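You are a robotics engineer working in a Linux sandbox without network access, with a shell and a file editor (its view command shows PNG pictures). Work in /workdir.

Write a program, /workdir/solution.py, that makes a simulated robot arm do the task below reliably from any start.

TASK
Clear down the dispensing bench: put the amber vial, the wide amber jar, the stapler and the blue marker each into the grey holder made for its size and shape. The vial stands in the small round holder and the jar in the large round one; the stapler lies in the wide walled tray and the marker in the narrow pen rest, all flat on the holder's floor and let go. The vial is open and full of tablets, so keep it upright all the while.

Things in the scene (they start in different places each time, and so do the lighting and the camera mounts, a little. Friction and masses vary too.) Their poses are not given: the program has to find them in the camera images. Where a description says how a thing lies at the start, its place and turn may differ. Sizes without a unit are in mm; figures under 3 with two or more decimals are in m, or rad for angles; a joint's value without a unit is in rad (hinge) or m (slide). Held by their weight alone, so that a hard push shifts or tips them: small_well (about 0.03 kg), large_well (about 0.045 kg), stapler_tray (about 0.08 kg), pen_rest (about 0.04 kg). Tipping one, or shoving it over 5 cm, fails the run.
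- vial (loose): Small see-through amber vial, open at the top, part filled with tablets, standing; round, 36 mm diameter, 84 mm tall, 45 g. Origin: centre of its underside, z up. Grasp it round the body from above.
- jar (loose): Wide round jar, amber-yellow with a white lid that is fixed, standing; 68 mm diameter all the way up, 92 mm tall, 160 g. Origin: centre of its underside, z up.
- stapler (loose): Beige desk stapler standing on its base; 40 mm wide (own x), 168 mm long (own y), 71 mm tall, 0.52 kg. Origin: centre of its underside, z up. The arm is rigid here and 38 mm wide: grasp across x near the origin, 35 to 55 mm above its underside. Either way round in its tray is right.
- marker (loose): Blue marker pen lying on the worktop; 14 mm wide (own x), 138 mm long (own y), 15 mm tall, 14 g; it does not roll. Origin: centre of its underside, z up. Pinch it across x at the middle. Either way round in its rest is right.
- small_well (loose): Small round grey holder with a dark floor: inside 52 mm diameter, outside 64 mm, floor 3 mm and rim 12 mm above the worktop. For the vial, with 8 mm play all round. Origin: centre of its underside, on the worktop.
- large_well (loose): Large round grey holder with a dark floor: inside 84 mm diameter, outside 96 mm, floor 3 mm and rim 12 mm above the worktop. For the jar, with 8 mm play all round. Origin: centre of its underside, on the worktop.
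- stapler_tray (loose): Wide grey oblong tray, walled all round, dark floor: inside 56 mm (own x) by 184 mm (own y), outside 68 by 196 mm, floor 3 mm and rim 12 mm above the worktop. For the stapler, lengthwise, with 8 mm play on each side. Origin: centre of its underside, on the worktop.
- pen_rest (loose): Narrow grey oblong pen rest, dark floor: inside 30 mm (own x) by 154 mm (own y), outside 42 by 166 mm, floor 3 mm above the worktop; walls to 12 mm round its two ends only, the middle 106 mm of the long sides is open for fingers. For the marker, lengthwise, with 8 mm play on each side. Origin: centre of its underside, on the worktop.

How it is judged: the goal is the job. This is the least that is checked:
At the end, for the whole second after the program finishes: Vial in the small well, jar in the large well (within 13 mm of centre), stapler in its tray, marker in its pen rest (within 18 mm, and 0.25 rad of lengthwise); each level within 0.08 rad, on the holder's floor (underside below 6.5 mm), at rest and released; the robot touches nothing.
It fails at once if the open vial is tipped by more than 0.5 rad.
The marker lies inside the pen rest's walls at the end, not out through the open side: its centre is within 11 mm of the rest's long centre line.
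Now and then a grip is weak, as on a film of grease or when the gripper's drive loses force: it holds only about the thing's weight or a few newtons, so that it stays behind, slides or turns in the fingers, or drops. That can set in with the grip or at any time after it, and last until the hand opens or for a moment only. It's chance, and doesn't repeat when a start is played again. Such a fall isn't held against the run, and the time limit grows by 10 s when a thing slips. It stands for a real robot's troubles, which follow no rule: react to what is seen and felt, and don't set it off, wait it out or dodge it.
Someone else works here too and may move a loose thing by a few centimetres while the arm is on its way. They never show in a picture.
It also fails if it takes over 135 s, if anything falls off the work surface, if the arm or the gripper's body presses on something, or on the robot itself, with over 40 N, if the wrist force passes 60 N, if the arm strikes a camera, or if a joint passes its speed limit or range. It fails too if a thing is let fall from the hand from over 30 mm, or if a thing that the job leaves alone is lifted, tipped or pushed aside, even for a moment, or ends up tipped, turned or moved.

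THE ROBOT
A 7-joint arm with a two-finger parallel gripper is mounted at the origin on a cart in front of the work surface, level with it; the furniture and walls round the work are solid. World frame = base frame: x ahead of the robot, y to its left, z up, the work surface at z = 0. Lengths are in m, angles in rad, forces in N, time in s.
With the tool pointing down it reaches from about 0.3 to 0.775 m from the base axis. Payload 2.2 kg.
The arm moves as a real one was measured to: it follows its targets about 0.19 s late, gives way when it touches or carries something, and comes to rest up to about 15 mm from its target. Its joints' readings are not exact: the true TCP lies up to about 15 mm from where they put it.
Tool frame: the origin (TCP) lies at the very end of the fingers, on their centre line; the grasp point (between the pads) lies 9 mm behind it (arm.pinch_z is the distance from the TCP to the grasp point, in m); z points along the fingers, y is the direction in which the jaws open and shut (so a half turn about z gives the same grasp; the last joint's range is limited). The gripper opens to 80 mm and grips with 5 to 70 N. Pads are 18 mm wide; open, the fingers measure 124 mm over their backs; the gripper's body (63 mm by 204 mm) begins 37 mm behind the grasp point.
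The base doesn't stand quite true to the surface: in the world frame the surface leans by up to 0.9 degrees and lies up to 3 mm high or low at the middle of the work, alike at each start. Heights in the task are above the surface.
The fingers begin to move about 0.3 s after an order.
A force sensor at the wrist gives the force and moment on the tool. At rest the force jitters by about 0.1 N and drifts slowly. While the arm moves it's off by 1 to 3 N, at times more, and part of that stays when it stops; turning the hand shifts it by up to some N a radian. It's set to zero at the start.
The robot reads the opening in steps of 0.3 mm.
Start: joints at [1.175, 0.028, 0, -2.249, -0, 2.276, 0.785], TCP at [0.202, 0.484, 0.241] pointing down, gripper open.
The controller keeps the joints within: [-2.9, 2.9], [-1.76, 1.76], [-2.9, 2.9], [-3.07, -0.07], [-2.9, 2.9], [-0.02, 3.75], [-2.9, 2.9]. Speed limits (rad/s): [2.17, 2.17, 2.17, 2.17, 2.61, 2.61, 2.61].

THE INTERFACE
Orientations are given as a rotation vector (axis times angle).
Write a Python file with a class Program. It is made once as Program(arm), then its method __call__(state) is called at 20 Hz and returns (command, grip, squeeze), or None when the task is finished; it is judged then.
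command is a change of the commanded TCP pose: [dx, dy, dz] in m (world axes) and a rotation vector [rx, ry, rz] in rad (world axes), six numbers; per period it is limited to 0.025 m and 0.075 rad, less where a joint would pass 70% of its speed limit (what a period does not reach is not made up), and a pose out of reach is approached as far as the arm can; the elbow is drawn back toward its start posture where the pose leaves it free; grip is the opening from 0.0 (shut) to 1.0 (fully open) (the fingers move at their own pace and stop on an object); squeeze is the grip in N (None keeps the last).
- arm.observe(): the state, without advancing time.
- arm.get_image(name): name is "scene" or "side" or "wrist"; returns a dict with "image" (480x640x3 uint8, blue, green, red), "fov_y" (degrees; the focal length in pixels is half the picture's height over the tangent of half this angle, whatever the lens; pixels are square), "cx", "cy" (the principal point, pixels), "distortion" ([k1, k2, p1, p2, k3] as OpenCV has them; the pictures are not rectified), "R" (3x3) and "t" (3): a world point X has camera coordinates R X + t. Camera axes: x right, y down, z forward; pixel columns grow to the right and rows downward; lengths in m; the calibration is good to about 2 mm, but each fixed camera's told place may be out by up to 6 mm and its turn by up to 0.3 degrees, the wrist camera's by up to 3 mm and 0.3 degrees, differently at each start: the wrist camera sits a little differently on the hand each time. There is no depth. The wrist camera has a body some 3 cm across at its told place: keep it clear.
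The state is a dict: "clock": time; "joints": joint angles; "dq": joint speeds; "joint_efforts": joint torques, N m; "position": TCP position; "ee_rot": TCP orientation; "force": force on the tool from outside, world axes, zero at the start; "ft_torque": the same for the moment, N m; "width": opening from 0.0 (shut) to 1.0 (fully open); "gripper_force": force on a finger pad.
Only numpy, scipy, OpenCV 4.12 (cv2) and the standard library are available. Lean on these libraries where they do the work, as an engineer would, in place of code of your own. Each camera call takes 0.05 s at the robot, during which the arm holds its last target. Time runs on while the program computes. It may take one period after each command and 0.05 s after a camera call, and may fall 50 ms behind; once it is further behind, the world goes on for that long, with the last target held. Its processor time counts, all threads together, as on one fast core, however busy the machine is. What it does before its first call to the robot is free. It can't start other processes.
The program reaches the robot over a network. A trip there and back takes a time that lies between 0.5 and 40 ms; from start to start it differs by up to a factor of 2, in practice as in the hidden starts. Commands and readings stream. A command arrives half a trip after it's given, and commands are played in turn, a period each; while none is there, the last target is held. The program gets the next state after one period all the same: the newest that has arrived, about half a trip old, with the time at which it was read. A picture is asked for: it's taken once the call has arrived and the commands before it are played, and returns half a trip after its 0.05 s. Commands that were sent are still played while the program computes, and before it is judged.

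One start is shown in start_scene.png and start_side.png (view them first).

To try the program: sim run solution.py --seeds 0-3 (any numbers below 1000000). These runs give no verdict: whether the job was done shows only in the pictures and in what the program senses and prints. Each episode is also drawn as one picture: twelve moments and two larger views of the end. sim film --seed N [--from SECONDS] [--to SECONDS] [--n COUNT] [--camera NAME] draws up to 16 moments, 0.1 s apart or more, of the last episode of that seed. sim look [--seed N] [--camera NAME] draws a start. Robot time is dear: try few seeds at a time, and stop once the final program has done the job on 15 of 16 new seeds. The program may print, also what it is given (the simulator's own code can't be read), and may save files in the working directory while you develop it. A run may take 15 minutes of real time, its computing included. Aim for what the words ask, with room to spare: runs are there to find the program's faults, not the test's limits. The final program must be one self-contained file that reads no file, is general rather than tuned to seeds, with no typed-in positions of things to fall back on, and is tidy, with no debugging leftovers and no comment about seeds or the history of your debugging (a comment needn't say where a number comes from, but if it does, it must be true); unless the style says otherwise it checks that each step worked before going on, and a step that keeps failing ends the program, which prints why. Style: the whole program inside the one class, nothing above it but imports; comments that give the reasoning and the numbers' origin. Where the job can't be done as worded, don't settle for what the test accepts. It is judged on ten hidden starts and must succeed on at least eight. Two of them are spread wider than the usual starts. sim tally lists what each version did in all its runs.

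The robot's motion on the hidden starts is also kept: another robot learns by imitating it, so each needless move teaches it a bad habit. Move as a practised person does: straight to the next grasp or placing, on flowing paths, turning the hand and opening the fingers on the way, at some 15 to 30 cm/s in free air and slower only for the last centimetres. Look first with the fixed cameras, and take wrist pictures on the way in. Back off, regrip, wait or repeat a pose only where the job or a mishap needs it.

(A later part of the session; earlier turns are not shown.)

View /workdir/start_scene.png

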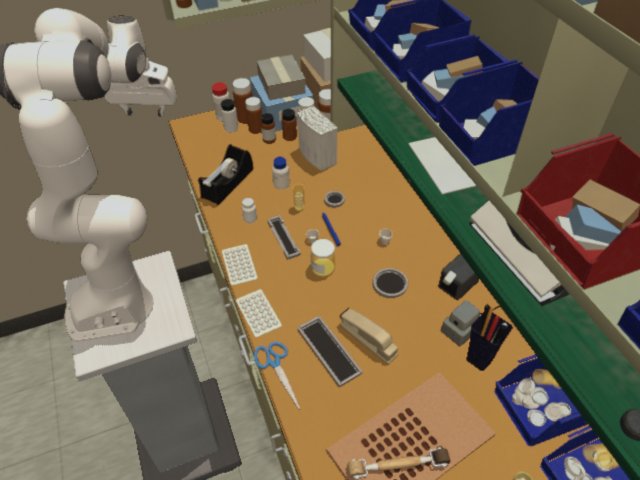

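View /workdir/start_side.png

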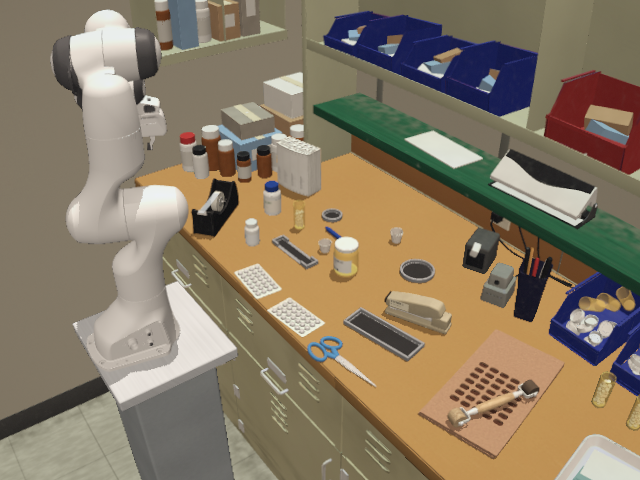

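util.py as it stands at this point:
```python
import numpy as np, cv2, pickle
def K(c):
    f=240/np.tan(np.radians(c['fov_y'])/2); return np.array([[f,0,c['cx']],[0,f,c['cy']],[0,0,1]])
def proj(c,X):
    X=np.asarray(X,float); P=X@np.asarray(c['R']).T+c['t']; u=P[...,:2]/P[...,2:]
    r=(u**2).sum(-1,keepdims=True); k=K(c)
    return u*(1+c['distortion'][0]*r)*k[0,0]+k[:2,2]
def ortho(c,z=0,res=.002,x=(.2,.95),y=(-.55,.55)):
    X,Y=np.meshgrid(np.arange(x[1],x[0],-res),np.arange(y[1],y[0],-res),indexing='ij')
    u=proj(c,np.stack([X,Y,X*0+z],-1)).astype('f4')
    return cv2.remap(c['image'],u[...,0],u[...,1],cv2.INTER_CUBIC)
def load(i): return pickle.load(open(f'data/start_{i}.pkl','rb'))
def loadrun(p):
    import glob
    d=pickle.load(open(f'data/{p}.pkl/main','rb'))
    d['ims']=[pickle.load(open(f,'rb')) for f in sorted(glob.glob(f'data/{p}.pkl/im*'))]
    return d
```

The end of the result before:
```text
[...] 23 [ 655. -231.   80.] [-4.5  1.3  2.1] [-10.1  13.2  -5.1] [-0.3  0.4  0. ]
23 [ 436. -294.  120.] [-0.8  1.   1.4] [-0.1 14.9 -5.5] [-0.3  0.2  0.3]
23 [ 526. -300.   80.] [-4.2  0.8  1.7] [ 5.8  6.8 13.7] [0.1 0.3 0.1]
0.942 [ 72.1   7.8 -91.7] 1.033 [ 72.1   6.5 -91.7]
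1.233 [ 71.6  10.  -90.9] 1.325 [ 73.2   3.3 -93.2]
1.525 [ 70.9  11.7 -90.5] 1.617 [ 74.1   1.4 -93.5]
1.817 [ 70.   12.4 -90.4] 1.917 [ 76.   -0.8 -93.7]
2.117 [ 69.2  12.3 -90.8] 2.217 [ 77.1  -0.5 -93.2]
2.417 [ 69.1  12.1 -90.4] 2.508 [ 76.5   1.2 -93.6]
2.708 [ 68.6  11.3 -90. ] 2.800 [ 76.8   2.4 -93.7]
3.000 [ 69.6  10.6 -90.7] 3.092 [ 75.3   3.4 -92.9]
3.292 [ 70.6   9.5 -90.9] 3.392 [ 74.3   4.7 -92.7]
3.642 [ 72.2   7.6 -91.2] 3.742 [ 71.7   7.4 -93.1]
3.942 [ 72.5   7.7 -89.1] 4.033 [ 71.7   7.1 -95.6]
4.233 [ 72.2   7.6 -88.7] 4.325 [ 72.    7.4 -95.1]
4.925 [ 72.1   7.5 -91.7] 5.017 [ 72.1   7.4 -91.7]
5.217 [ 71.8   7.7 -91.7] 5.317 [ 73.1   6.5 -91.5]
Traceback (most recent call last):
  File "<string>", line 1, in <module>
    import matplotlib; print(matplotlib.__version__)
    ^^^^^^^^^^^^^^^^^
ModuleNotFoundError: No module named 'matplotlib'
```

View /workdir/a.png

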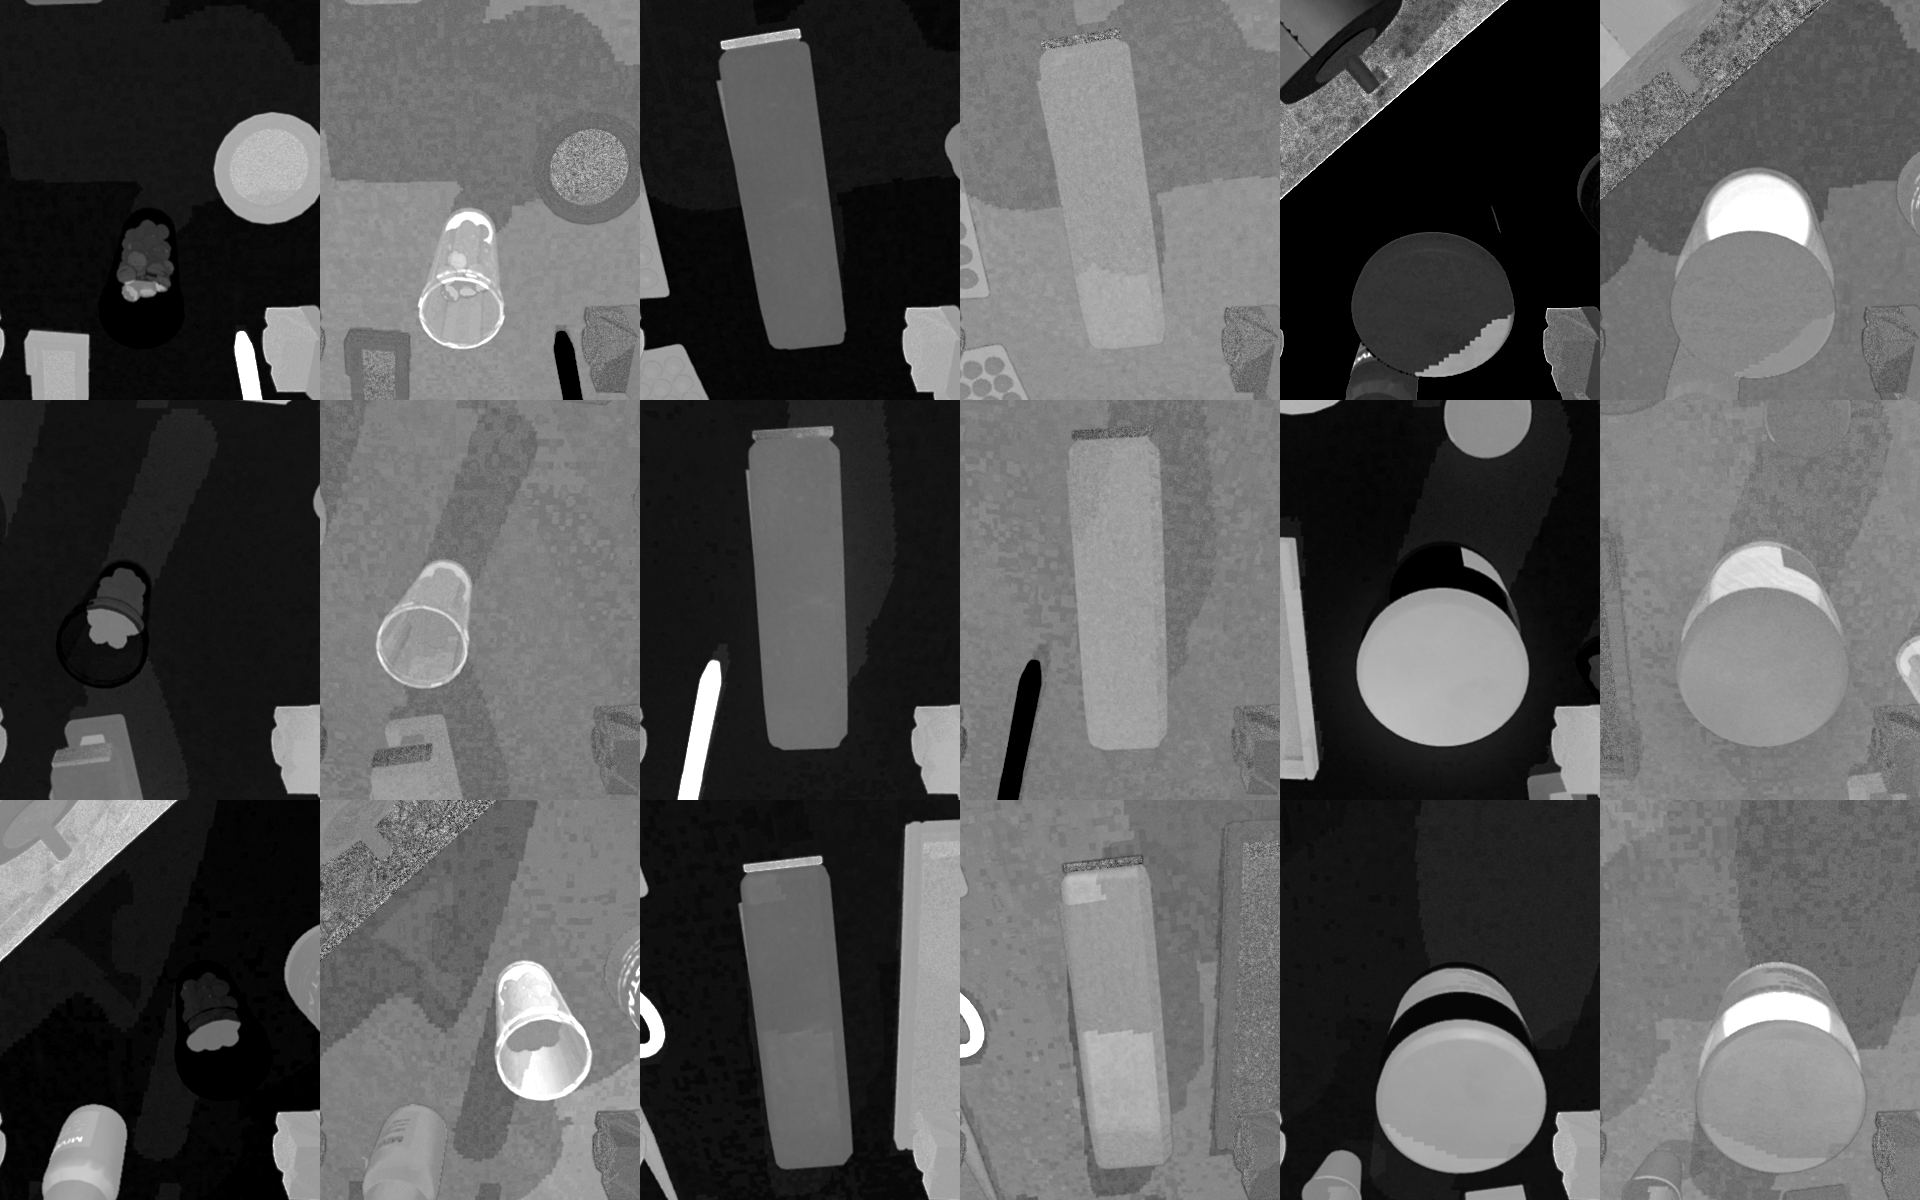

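```bash
cd /workdir; python3 - <<'E'
from util import *
D=[load(i) for i in range(24)]
L=[cv2.resize(np.hstack([d['wrist']['image'][325:455,70:190],d['wrist']['image'][325:455,400:520]]),None,fx=2,fy=2) for d in D]
cv2.imwrite('a.png',np.vstack([np.hstack(L[i*4:i*4+4]) for i in range(6)]))
L=[]
for s in (10,20,23):
    d=loadrun(f'hover_{s}'); o=d['o']['stapler']; c2=[]
    for t,c,_,_ in d['ims']:
        u=proj(c,[o[0],o[1],.03])
        if 60<u[0]<580 and 60<u[1]<330 and abs(u[0]-320)>90: c2.append(c['image'])
    print(len(c2)); L+=[c2[int(i)] for i in np.linspace(0,len(c2)-1,3)]
cv2.imwrite('b.png',np.vstack([np.hstack(L[i*3:i*3+3]) for i in range(3)]))
E
```

View /workdir/a.png

View /workdir/b.png

```text
3
0
Traceback (most recent call last):
  File "<stdin>", line 11, in <module>
IndexError: list index out of range
```

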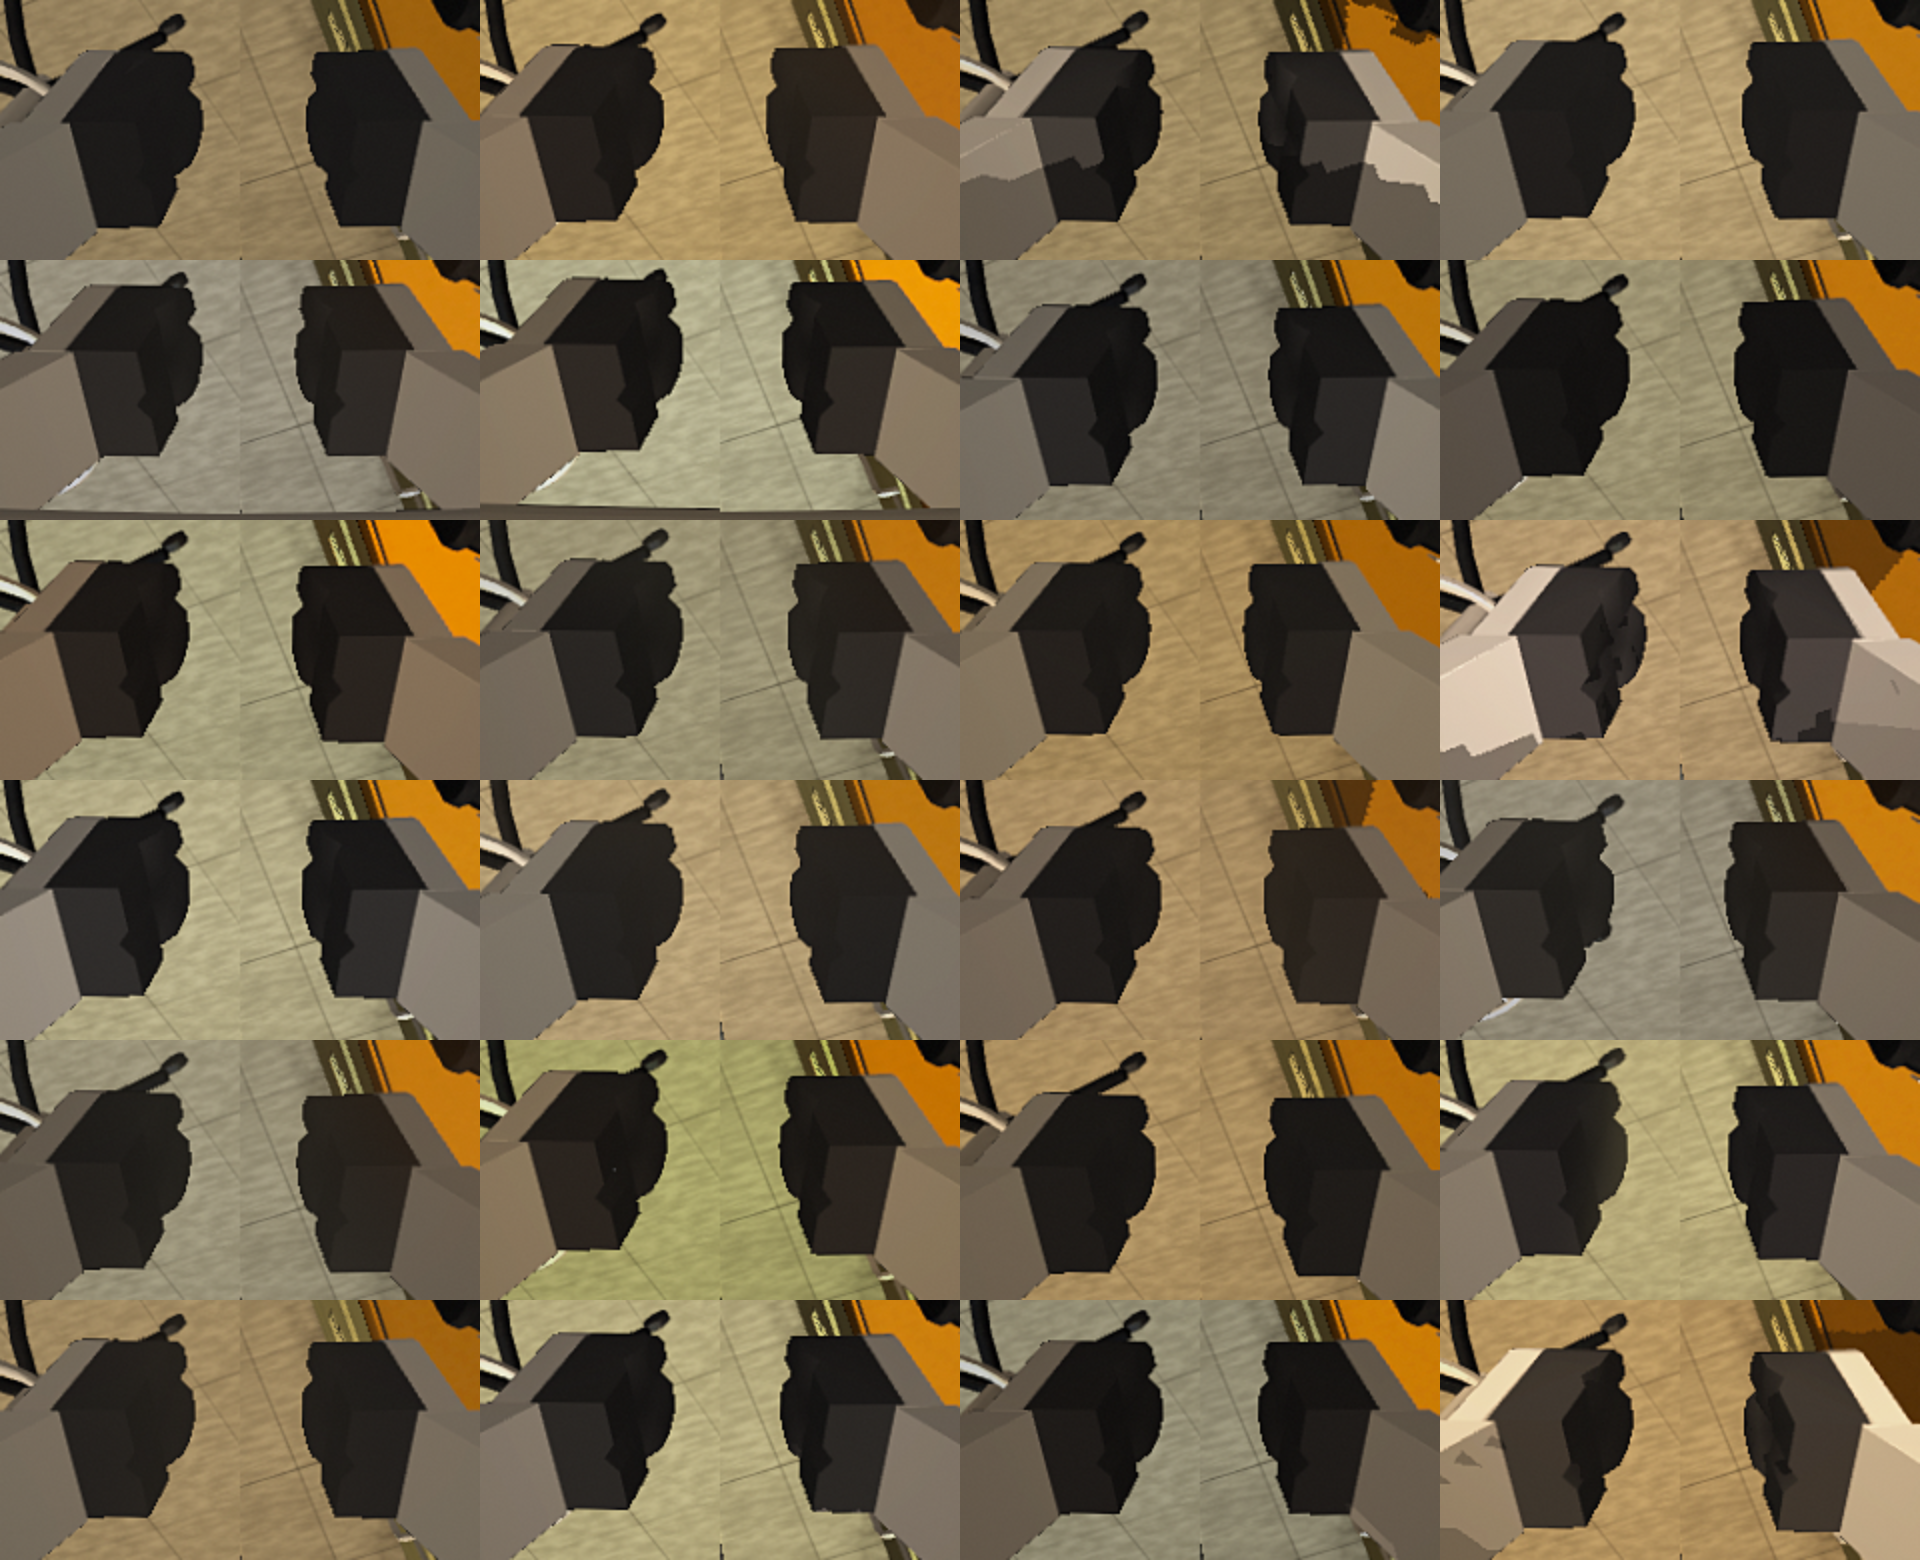

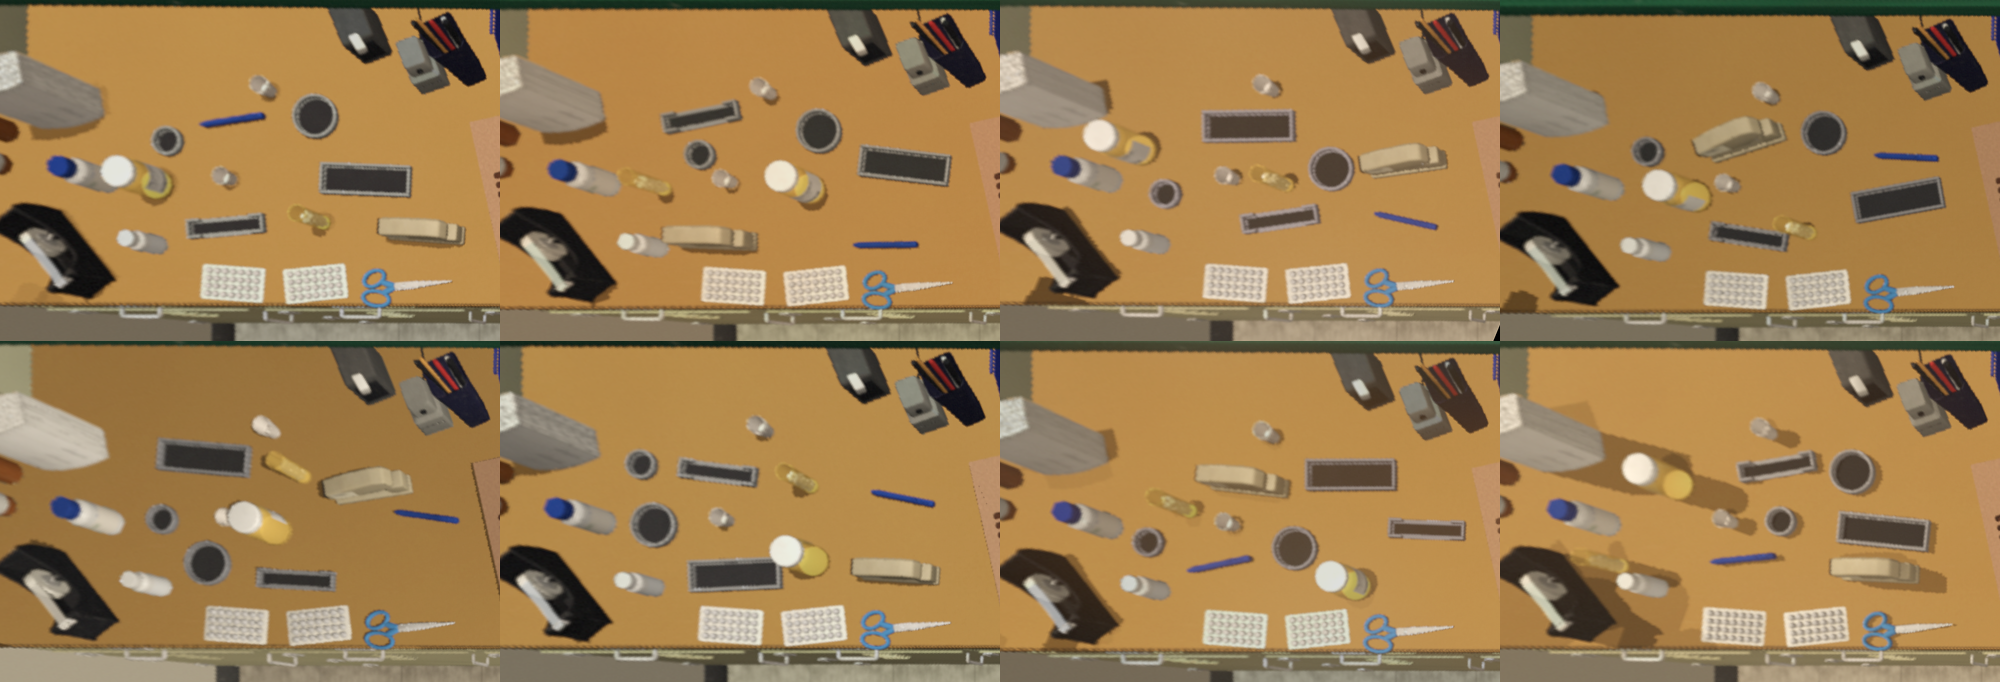

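```bash
cd /workdir; cat > fit.py <<'E'
from util import *
from scipy.spatial.transform import Rotation as Ro
def rings(*rz):
    a=np.linspace(0,2*np.pi,40,endpoint=False)
    return np.vstack([np.c_[r*np.cos(a),r*np.sin(a),0*a+z] for r,z in rz])/1000
def slab(*xyz): return np.array([(s*x,y,z) for x,y,z in xyz for s in(-1,1)])/1000
def box(x,y0,y1,z): return slab((x,y0,0),(x,y1,0),(x,y0,z),(x,y1,z))
M=dict(small_well=[rings((32,0),(32,9),(30,12))],large_well=[rings((48,0),(48,9),(46,12))],stapler_tray=[box(34,-98,98,10.5)],
 pen_rest=[box(21,-83,83,3),box(21,53,83,10.5),box(21,-83,-53,10.5)],jar=[rings((34,82),(34,90),(32,92))],vial=[rings((17.3,83.5))],
 marker=[slab((7,-66,7),(7,50,7),(3.5,69,7),(4,-69,7),(4,-67,13),(4,50,13),(4,-67,1),(4,50,1))],
 stapler=[box(20,-84,84,10),slab((19,-80,20),(19,80,45),(19,80,66),(19,-40,60),(19,-80,35))])
def feats(c):
    im=cv2.GaussianBlur(c['image'].astype('f4'),(3,3),.6)+4
    B,G,R=cv2.split(im); b=B/R; y=G/R-.41*b
    return b,y
def fmap(c,n):
    if 'f' not in c: c['f']=feats(c)
    b,y=c['f']
    if n=='vial': return y*12
    return np.clip((b-.15)/(.3 if n=='stapler' else .4),0,1)
def outline(c,parts,R,p,step=6):
    H=[]
    for V in parts:
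        W=V@R.T+p
        if ((W@c['R'].T+c['t'])[:,2]<.03).any(): return np.zeros((0,3)),np.zeros((0,2)),np.zeros((0,2)),0
        u=proj(c,W); i=cv2.convexHull(u.astype('f4'),returnPoints=False)[:,0]; i=np.r_[i,i[0]]
        e=np.diff(u[i],axis=0); l=np.hypot(*e.T); H.append((W[i],u[i],l,np.c_[e[:,1],-e[:,0]]/l[:,None]))
    Xs=[];Ns=[]
    for k,(W,u,l,n) in enumerate(H):
        s=np.r_[0,l.cumsum()]; t=np.arange(step/2,s[-1],max(step,s[-1]/200)); j=np.searchsorted(s,t)-1
        X=W[j]+(W[j+1]-W[j])*((t-s[j])/l[j])[:,None]; q=proj(c,X); keep=np.ones(len(t),bool)
        for k2,(_,u2,_,n2) in enumerate(H):
            if k2!=k: keep&=(q@n2.T-(u2[:-1]*n2).sum(1)).max(1)>-.3
        Xs.append(X[keep]);Ns.append(n[j][keep])
    X=np.vstack(Xs);N=np.vstack(Ns);u=proj(c,X)
    ok=(u[:,0]>4)&(u[:,0]<635)&(u[:,1]>4)&(u[:,1]<445)&~((u[:,1]>330)&((u[:,0]<180)|(u[:,0]>415)))
    return X[ok],u[ok],N[ok],ok.mean()
def jac(c,X,p,N):
    P=X@c['R'].T+c['t']; f=K(c)[0,0]
    g=np.c_[N,-(N*P[:,:2]).sum(1)/P[:,2]]*(f/P[:,2:])@c['R']
    return np.c_[g,np.cross(X-p,g)]
def edges(m,u,N,r,ridge):
    s=np.arange(-r-3,r+4); q=(u[:,None]+N[:,None]*s[None,:,None]).astype('f4')
    v=cv2.remap(m,q,None,cv2.INTER_LINEAR,borderMode=cv2.BORDER_REPLICATE)
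    g=(v[:,3:-3]-.3*v[:,:-6]-.7*v[:,6:]) if ridge else (v[:,2:-4]-v[:,4:-2]+v[:,1:-5]-v[:,5:-1])/2
    k=np.clip((g*(1-.4*abs(s[3:-3])/r)).argmax(1),1,2*r-1); i=np.arange(len(u)); a,b,d=g[i,k-1],g[i,k],g[i,k+1]
    return k-r+np.clip(.5*(d-a)/np.maximum(2*b-a-d,1e-3),-1,1),b>.35
def fit(c,n,R,p,sig=(.03,.03,.01,.02,.02,.3),rs=(30,24,16,10,6,4,4),parts=None):
    m=fmap(c,n); d=np.zeros(6); R0,p0=R,p; L=np.diag(1/np.square(sig))
    for r in rs:
        X,u,N,vis=outline(c,parts or M[n],R,p)
        if len(X)<12: return None
        e,ok=edges(m,u,N,r,n=='vial'); J=jac(c,X,p,N); x=np.zeros(6)
        for sc in (r,r/2,r/4):
            w=ok/(1+((e-J@x)/sc)**2)**2; Hh=J.T@(J*w[:,None]); k=(r/4)**2
            x=np.linalg.solve(Hh/k+L,J.T@(w*e)/k-L@d)
        d+=x; p=p0+d[:3]; R=Ro.from_rotvec(d[3:]).as_matrix()@R0
    res=e-J@x; inl=ok&(abs(res)<1.5)
    return dict(R=R,p=p,H=Hh,q=inl.mean(),vis=vis,rms=res[inl].std() if inl.any() else 9,u=(u+N*e[:,None])[inl],N=N[inl],Xo=((X-p+x[:3])@(Ro.from_rotvec(-x[3:]).as_matrix()@R))[inl])
def Rz(a): return Ro.from_euler('z',a).as_matrix()
E
cat > an1.py <<'E'
from fit import *
np.set_printoptions(precision=1,suppress=True,linewidth=200)
for s in (10,20,23):
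    d=loadrun(f'hover_{s}'); obs=[]; ims=[]
    for n,o in d['o'].items():
        own=[i for i,x in enumerate(d['ims']) if x[0]==n]
        R,p=Rz(o[2]),np.array([o[0],o[1],0])
        for _ in range(3):
            f=fit(d['ims'][own[-4]][1],n,R,p,sig=(.03,.03,.003,.005,.005,.3)); R,p=f['R'],f['p']
        print(s,n,np.array(o[:3])*1000)
        k=0
        for i,(t,c,a,b) in enumerate(d['ims']):
            f=fit(c,n,R,p,rs=(16,10,6,4,4))
            if f and f['vis']>.6 and f['q']>.5:
                obs.append((i,n,f));k+=1
                if s==10 and k%2: print('   ',i,b['position']*1000,f['p']*1000,Ro.from_matrix(f['R']).as_rotvec()*1000,'q %.2f vis %.2f rms %.2f'%(f['q'],f['vis'],f['rms']))
    pickle.dump(obs,open(f'data/obs_{s}','wb'))
E
python3 an1.py
```

```text
10 small_well [ 559. -144.    0.]
    37 [536.2 -16.6 147.8] [ 562.  -163.4    5.7] [ -4.9   0.8 167.7] q 1.00 vis 1.00 rms 0.25
    39 [613.7 -39.8 166.6] [ 560.6 -167.3    6. ] [ -8.4  -0.1 116.8] q 1.00 vis 1.00 rms 0.23
    41 [651.8 -49.6 167.5] [ 559.7 -169.1    5.8] [-10.1  -0.3 125.6] q 1.00 vis 0.72 rms 0.24
    47 [628.9 -88.9 109.3] [ 559.3 -166.5    4.9] [-10.4  -2.9  82.9] q 1.00 vis 0.66 rms 0.26
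    49 [ 582.  -136.7  155.1] [ 558.  -166.7    4. ] [ -7.7   1.8 176.4] q 1.00 vis 1.00 rms 0.17
    51 [ 558.7 -144.2  138.6] [ 557.8 -165.9    3.4] [ -5.4   1.6 106.5] q 1.00 vis 1.00 rms 0.20
    53 [ 555.7 -143.7   80.2] [ 558.4 -163.5    3.5] [ -5.2   1.6 141.4] q 1.00 vis 1.00 rms 0.23
    55 [ 553.2 -154.2   92.2] [ 558.2 -163.8    3.3] [-11.6   4.  198.7] q 1.00 vis 1.00 rms 0.27
    57 [ 513.7 -177.   150.1] [ 557.3 -164.6    2.2] [ -4.    2.  167.9] q 1.00 vis 1.00 rms 0.22
    59 [ 491.1 -178.3  153.5] [ 557.2 -164.5    1.9] [ -5.    3.3 167.5] q 1.00 vis 1.00 rms 0.23
    61 [ 489.1 -178.9  121.1] [ 557.5 -163.     2.1] [-3.9  5.9 95.9] q 1.00 vis 1.00 rms 0.25
    63 [ 496.5 -196.3  129.3] [ 557.2 -163.3    1.8] [ -5.3   4.2 113.2] q 1.00 vis 1.00 rms 0.23
    65 [ 525.9 -260.3  153.3] [ 554.8 -165.5   -0. ] [ -4.4  -0.8 145.4] q 1.00 vis 1.00 rms 0.22
10 large_well [574. 171.   0.]
    16 [509.1 227.6 148. ] [577.4 150.6   7.8] [-4.5 -2.4 23.3] q 1.00 vis 0.76 rms 0.20
    18 [561.  177.7 168.4] [576.3 147.6   6.9] [ -9.5  -5.1 -27.8] q 1.00 vis 1.00 rms 0.18
    20 [569.6 167.9 138.3] [575.6 147.5   6.3] [-13.9  -6.4 -57.7] q 1.00 vis 1.00 rms 0.20
    22 [570.9 168.3  81.5] [575.  149.7   6.3] [-2.6 -6.9  2.7] q 1.00 vis 1.00 rms 0.26
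    24 [568.5 156.1  83. ] [574.8 149.7   6.2] [ -3.9  -5.7 -37.3] q 1.00 vis 1.00 rms 0.26
    26 [526.9  98.1 116. ] [573.6 149.8   5.1] [ -7.8  -4.  -59.7] q 1.00 vis 1.00 rms 0.24
10 stapler_tray [661. -48.  -0.]
    37 [536.2 -16.6 147.8] [661.8 -66.4   4.4] [-14.9  -1.2  54. ] q 0.99 vis 0.67 rms 0.14
    39 [613.7 -39.8 166.6] [660.5 -70.4   4.8] [-21.8   0.5  51.7] q 0.99 vis 0.92 rms 0.11
    41 [651.8 -49.6 167.5] [660.  -72.3   4.5] [-23.6   0.6  50.4] q 1.00 vis 1.00 rms 0.14
    43 [648.1 -49.1  94.4] [660.2 -69.7   4.4] [-23.4  -2.4  53.3] q 1.00 vis 1.00 rms 0.20
    45 [650.7 -50.3  81.8] [660.1 -69.1   4.1] [-18.4  -0.7  53.9] q 0.99 vis 0.86 rms 0.14
    47 [628.9 -88.9 109.3] [659.2 -69.8   3.3] [-21.5   0.7  54.1] q 0.99 vis 0.89 rms 0.15
    49 [ 582.  -136.7  155.1] [658.  -70.7   1.2] [-16.2  -1.5  53.6] q 1.00 vis 0.72 rms 0.20
    51 [ 558.7 -144.2  138.6] [657.7 -69.8   0.7] [-17.5  -0.5  53.9] q 0.99 vis 0.67 rms 0.14
10 pen_rest [ 412.  -342.  -130.9]
    58 [ 498.5 -180.8  165.3] [ 414.2 -363.9    3.7] [ -8.1   2.1 -91.8] q 1.00 vis 0.67 rms 0.12
    65 [ 525.9 -260.3  153.3] [ 412.1 -364.2    3.3] [-11.6   0.5 -92.1] q 1.00 vis 0.74 rms 0.20
    67 [ 553.  -316.6  171. ] [ 409.8 -365.4    3.7] [-16.4  -9.9 -94.2] q 0.99 vis 0.82 rms 0.26
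    69 [ 554.  -320.9  137.4] [ 409.8 -364.8    3.4] [-15.5  -8.4 -93.2] q 0.99 vis 0.76 rms 0.23
    74 [ 513.5 -337.6  106.6] [ 410.4 -362.7    3. ] [-10.7 -13.4 -91.8] q 1.00 vis 0.70 rms 0.28
    76 [ 441.5 -347.2  152.2] [ 409.5 -361.9    3. ] [-22.2  -2.3 -87.8] q 0.99 vis 1.00 rms 0.21
    78 [ 411.  -342.4  138.7] [ 409.6 -360.7    2.5] [-18.8   3.2 -88.3] q 0.99 vis 1.00 rms 0.19
    80 [ 408.8 -340.3   80.5] [ 411.2 -358.7    2.3] [-21.7   3.4 -85.4] q 0.99 vis 1.00 rms 0.22
10 marker [ 559.  -324.   130.9]
    57 [ 513.7 -177.   150.1] [ 560.4 -340.4    5.8] [ -1.8  -0.3 205. ] q 0.97 vis 0.65 rms 0.23
    59 [ 491.1 -178.3  153.5] [ 560.  -340.5    5.3] [ -2.3  -0.2 207.6] q 0.97 vis 0.73 rms 0.27
    64 [ 510.2 -226.3  140.7] [ 559.2 -340.5    6.4] [ -4.   -0.8 206. ] q 1.00 vis 0.91 rms 0.31
    66 [ 541.7 -294.   164.8] [ 556.9 -344.5    8.2] [-10.5  -1.6 203.7] q 1.00 vis 1.00 rms 0.35
    68 [ 556.5 -322.1  167.5] [ 555.9 -346.6    7.7] [ -6.1  -1.  202. ] q 1.00 vis 1.00 rms 0.41
    70 [ 553.2 -320.4   94.4] [ 557.1 -344.4    5.6] [-14.7  -2.7 205.6] q 0.99 vis 1.00 rms 0.47
    72 [ 554.8 -322.5   81.7] [ 557.3 -343.8    5.1] [-16.3  -2.9 206.8] q 0.97 vis 1.00 rms 0.48
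    74 [ 513.5 -337.6  106.6] [ 556.1 -344.1    4.6] [-11.   -1.8 207.3] q 0.95 vis 1.00 rms 0.42
    76 [ 441.5 -347.2  152.2] [ 550.9 -340.2   10.8] [  2.3  -8.4 211.7] q 0.95 vis 1.00 rms 0.35
    78 [ 411.  -342.4  138.7] [ 545.2 -334.9   17.1] [  5.2   7.  217. ] q 0.88 vis 1.00 rms 0.49
    80 [ 408.8 -340.3   80.5] [ 552.1 -335.6    5.1] [ -5.9   2.7 209.2] q 0.91 vis 0.67 rms 0.36
10 stapler [ 451.    12.  -130.9]
    27 [502.1  65.5 134.8] [452.1   5.8   2.6] [-22.9 -14.    8.9] q 0.58 vis 0.83 rms 0.37
    29 [464.5  18.2 162.8] [452.1  11.1   8.9] [-46.5  33.6  -8.4] q 0.70 vis 1.00 rms 0.71
    31 [451.9  12.9 153.9] [451.7   9.2   4.9] [-80.7  12.8   2.9] q 0.85 vis 1.00 rms 0.46
    33 [449.8  11.6 121. ] [451.6   9.4   2.4] [-100.3    7.3    6.4] q 0.81 vis 1.00 rms 0.46
    35 [466.5   6.1 128.3] [451.6   8.9   2.7] [-94.7   9.3   4.3] q 0.74 vis 1.00 rms 0.61
    37 [536.2 -16.6 147.8] [450.3   5.8   3.8] [-61.9  30.6  20.2] q 0.53 vis 0.96 rms 0.34
10 jar [442. 294.   0.]
    6 [390.6 327.8 188. ] [451.1 263.8  -6.6] [-6.  -6.5 75.3] q 0.88 vis 0.76 rms 0.18
    8 [434.4 291.1 174.2] [447.  264.6  -6.9] [-11.4  -6.5  75.5] q 0.89 vis 1.00 rms 0.11
    10 [440.7 290.8 154.4] [446.2 265.   -5.9] [-11.1  -8.6  36.8] q 0.87 vis 1.00 rms 0.12
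    12 [441.1 290.9 121.2] [445.5 265.7  -3.1] [-15.6  -9.9  72.2] q 0.85 vis 1.00 rms 0.14
    14 [455.7 277.8 125.1] [444.3 266.2  -3.8] [-12.6  -7.9  28.3] q 0.87 vis 1.00 rms 0.13
    16 [509.1 227.6 148. ] [439.6 267.9  -6.9] [-9.8 -6.4 45.5] q 1.00 vis 1.00 rms 0.24
10 vial [ 490. -180.    0.]
20 small_well [553. 186.   0.]
20 large_well [457.  84.   0.]
20 stapler_tray [ 688.    96.  -130.9]
20 pen_rest [ 421. -108.   -0.]
20 marker [ 562.  -390.  -130.9]
20 stapler [ 616.  -288.   130.9]
20 jar [529. -66.   0.]
20 vial [ 652. -117.    0.]
23 small_well [550. -72.   0.]
23 large_well [ 655. -231.    0.]
23 stapler_tray [ 526.  -300.  -130.9]
23 pen_rest [664.  -66.  130.9]
23 marker [466.    6.  130.9]
23 stapler [ 436.  -294.  -130.9]
23 jar [628. 153.   0.]
23 vial [454. 282.   0.]
```

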